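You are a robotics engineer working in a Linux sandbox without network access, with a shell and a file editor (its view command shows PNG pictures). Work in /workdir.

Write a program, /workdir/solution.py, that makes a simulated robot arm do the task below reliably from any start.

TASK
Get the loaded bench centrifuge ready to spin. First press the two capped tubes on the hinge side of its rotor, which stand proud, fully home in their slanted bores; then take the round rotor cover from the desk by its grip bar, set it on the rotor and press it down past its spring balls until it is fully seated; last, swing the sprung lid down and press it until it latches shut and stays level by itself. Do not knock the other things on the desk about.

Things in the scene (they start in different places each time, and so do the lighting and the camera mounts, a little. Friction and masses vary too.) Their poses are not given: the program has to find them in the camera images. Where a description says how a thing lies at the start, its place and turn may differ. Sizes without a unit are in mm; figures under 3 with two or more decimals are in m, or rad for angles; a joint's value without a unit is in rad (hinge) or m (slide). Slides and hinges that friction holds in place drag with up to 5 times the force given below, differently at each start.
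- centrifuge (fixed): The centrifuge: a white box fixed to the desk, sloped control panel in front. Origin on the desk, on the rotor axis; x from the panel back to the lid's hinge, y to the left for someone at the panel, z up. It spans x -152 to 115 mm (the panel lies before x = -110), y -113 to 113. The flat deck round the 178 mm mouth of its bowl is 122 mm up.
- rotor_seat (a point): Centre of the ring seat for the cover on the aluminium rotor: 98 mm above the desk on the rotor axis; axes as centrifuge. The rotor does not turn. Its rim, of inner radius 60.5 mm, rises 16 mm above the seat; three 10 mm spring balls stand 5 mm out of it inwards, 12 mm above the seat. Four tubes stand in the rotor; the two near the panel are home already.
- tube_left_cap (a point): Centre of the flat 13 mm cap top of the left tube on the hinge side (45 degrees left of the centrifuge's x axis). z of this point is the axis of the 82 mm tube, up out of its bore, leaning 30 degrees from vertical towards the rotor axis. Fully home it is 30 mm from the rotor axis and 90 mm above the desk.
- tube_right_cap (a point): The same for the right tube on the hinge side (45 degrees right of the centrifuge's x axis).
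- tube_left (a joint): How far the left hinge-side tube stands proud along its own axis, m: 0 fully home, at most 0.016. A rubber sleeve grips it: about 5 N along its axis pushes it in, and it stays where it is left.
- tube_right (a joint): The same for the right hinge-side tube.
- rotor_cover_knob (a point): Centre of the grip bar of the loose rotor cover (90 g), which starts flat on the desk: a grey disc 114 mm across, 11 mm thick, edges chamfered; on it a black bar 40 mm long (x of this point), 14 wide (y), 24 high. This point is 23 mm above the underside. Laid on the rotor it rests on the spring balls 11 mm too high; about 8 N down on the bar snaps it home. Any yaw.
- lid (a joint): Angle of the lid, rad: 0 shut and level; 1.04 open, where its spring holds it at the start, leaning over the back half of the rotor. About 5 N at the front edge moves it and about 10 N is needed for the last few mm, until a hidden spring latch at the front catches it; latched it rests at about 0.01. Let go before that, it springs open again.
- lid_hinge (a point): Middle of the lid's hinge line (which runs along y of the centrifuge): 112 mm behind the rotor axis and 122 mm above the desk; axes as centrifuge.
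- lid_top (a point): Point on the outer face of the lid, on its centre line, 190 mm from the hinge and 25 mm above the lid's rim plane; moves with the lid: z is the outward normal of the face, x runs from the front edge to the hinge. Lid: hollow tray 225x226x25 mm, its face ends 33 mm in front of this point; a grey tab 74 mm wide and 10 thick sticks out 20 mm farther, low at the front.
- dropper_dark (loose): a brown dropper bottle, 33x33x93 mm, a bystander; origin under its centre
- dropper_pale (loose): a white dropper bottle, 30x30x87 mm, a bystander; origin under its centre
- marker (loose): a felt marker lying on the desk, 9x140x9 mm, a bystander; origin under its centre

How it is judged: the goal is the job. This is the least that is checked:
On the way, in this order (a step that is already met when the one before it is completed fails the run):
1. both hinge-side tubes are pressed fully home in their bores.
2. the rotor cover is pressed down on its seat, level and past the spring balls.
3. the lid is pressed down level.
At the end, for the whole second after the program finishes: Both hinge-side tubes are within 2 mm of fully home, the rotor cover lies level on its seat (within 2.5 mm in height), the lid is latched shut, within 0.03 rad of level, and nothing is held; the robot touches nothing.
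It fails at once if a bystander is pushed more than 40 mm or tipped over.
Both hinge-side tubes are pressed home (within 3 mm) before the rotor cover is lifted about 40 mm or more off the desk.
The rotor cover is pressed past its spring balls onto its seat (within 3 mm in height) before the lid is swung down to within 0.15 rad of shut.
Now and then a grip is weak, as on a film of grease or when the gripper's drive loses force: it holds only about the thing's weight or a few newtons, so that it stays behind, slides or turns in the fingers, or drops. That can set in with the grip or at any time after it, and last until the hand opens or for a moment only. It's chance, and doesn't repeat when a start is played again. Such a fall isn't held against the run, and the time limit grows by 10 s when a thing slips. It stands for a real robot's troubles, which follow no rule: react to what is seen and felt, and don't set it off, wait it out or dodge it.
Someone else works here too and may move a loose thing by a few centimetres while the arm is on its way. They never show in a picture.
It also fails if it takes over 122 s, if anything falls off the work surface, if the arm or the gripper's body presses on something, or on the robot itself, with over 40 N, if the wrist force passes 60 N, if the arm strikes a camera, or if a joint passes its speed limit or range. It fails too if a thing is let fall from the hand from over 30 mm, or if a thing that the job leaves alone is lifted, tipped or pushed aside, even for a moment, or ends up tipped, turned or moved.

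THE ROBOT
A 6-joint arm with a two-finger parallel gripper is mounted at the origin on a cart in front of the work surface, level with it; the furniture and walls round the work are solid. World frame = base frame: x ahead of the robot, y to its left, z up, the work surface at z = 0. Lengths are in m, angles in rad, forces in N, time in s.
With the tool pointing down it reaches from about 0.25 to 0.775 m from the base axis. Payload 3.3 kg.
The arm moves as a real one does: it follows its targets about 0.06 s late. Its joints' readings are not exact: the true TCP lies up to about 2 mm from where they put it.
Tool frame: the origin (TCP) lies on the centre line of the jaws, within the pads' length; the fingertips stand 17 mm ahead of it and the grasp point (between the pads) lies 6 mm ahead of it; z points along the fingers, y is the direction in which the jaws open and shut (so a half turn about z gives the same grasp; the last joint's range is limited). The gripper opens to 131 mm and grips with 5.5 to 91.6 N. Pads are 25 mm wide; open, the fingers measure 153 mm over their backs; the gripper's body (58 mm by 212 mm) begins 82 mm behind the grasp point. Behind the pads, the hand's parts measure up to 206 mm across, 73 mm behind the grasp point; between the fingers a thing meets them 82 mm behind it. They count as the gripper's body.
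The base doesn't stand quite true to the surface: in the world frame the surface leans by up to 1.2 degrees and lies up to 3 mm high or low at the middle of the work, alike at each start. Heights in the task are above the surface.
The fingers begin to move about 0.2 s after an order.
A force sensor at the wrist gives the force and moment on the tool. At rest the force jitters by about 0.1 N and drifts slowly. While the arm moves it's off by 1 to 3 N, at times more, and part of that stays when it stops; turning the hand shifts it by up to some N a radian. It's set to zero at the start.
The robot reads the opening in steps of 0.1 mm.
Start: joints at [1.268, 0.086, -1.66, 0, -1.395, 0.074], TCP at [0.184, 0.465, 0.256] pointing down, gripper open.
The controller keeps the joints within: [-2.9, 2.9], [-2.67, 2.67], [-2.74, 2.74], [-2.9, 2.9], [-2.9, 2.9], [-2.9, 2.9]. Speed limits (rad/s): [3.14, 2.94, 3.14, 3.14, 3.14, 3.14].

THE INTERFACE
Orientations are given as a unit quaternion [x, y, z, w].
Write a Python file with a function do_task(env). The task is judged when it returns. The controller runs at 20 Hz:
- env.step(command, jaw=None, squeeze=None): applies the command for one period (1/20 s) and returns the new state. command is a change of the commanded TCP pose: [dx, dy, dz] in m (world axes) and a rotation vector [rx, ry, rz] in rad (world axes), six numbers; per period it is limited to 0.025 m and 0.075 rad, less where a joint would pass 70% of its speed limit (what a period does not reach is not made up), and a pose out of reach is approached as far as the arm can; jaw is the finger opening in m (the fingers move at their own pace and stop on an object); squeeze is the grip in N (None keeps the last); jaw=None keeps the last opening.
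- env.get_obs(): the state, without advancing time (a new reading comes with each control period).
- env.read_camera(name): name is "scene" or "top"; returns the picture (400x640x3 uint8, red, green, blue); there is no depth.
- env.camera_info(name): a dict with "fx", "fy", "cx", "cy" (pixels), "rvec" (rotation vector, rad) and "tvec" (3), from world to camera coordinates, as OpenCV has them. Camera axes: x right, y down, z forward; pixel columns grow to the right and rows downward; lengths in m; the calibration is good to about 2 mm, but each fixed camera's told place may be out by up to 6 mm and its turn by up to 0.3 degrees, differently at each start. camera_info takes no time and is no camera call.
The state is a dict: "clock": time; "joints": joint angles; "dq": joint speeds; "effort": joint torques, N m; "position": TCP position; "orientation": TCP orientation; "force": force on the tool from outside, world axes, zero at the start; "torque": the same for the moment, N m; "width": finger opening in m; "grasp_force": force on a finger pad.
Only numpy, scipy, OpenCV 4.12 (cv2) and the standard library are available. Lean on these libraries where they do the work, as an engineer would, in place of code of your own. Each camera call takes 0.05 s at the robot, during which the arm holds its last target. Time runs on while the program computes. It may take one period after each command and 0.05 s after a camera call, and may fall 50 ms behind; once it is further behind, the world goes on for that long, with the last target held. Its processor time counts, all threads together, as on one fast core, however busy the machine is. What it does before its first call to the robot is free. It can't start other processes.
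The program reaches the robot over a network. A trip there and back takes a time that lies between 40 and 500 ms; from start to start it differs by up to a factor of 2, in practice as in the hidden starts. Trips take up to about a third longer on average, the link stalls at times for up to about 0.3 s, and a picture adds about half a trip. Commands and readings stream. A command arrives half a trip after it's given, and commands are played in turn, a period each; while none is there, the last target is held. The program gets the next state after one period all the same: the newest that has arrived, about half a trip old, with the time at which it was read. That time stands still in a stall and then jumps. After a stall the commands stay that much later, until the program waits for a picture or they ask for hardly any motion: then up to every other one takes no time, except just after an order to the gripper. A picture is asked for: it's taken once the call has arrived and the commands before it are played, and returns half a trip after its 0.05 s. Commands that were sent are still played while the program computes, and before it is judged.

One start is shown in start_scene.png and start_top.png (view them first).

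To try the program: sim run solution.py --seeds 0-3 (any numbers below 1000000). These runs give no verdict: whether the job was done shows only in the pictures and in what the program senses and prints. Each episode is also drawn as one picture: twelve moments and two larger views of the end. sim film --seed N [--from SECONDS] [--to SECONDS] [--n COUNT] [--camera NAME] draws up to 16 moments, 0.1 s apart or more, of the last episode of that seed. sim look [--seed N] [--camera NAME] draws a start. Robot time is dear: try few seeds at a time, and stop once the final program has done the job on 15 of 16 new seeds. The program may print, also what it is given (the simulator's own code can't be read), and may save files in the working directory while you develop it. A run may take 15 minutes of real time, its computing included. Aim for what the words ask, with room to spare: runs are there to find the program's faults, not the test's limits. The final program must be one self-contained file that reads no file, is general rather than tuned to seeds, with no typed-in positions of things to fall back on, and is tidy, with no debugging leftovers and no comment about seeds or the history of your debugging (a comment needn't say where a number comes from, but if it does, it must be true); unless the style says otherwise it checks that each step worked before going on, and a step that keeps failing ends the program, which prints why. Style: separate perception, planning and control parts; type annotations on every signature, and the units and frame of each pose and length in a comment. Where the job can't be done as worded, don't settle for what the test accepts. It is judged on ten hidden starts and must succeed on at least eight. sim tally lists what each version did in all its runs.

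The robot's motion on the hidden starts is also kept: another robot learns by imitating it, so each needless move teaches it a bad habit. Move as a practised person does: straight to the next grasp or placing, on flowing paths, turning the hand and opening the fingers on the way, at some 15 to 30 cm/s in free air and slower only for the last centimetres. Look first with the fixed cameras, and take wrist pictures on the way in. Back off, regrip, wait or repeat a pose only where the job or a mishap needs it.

View /workdir/start_scene.png

View /workdir/start_top.png

```bash
cd /workdir; ls -la; sim --help; sim run --help; sim look --help; sim film --help; nproc; python3 -V; pip list 2>/dev/null
```

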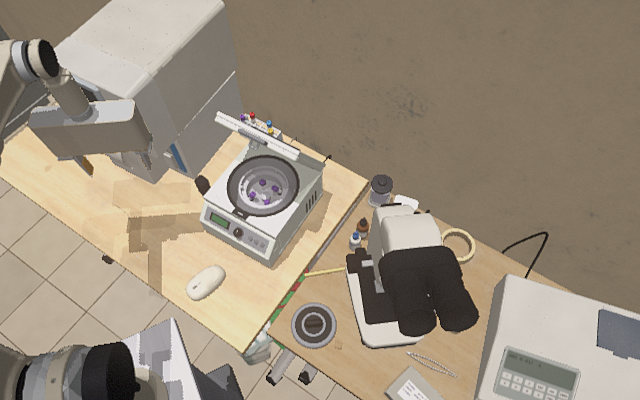

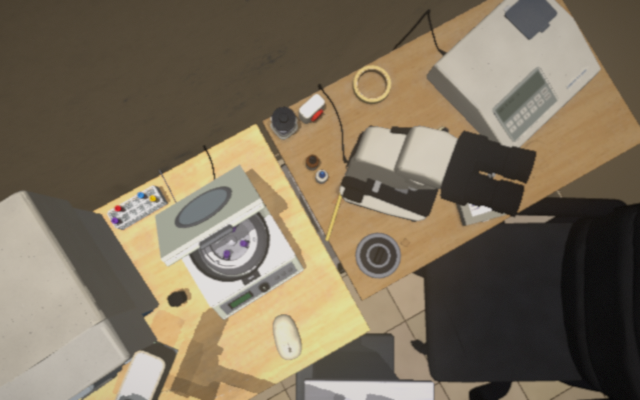

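```text
total 688
drwxr-xr-x  3 agent agent   4096 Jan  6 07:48 .
drwxr-xr-x 23 root  root    4096 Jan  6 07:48 ..
drwxr-xr-x  2 agent agent   4096 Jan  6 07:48 pics
-rw-r--r--  1 agent agent 391675 Jan  1  1970 start_scene.png
-rw-r--r--  1 agent agent 298828 Jan  1  1970 start_top.png
usage: sim [-h] {run,look,film,tally} ...

positional arguments:
  {run,look,film,tally}

options:
  -h, --help            show this help message and exit
usage: sim run [-h] [--seeds SEEDS] [--film] program

positional arguments:
  program

options:
  -h, --help     show this help message and exit
  --seeds SEEDS
  --film
usage: sim look [-h] [--seed SEED] [--camera CAMERA]

options:
  -h, --help       show this help message and exit
  --seed SEED
  --camera CAMERA
usage: sim film [-h] [--seed SEED] [--from START] [--to STOP] [--n N]
                [--camera CAMERA]

options:
  -h, --help       show this help message and exit
  --seed SEED
  --from START
  --to STOP
  --n N
  --camera CAMERA
4
Python 3.13.15
```

```bash
cd /workdir; ls pics; for s in 0 1 2 3; do sim look --seed $s; done; sim look --seed 0 --camera top; ls -la pics; sim tally; python3 -c "import cv2,scipy,numpy;print(cv2.__version__,scipy.__version__,numpy.__version__)"; python3 -c "import matplotlib"
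```

```text
picture: /workdir/pics/look_1.png
picture: /workdir/pics/look_2.png
picture: /workdir/pics/look_3.png
picture: /workdir/pics/look_4.png
picture: /workdir/pics/look_5.png
total 1856
drwxr-xr-x 2 agent agent   4096 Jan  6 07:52 .
drwxr-xr-x 3 agent agent   4096 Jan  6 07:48 ..
-rw-r--r-- 1 agent agent 383519 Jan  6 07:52 look_1.png
-rw-r--r-- 1 agent agent 394331 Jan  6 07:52 look_2.png
-rw-r--r-- 1 agent agent 406503 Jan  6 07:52 look_3.png
-rw-r--r-- 1 agent agent 399270 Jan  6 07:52 look_4.png
-rw-r--r-- 1 agent agent 296979 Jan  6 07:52 look_5.png
no runs yet
4.12.0 1.16.1 2.3.5
Traceback (most recent call last):
  File "<string>", line 1, in <module>
    import matplotlib
ModuleNotFoundError: No module named 'matplotlib'
```

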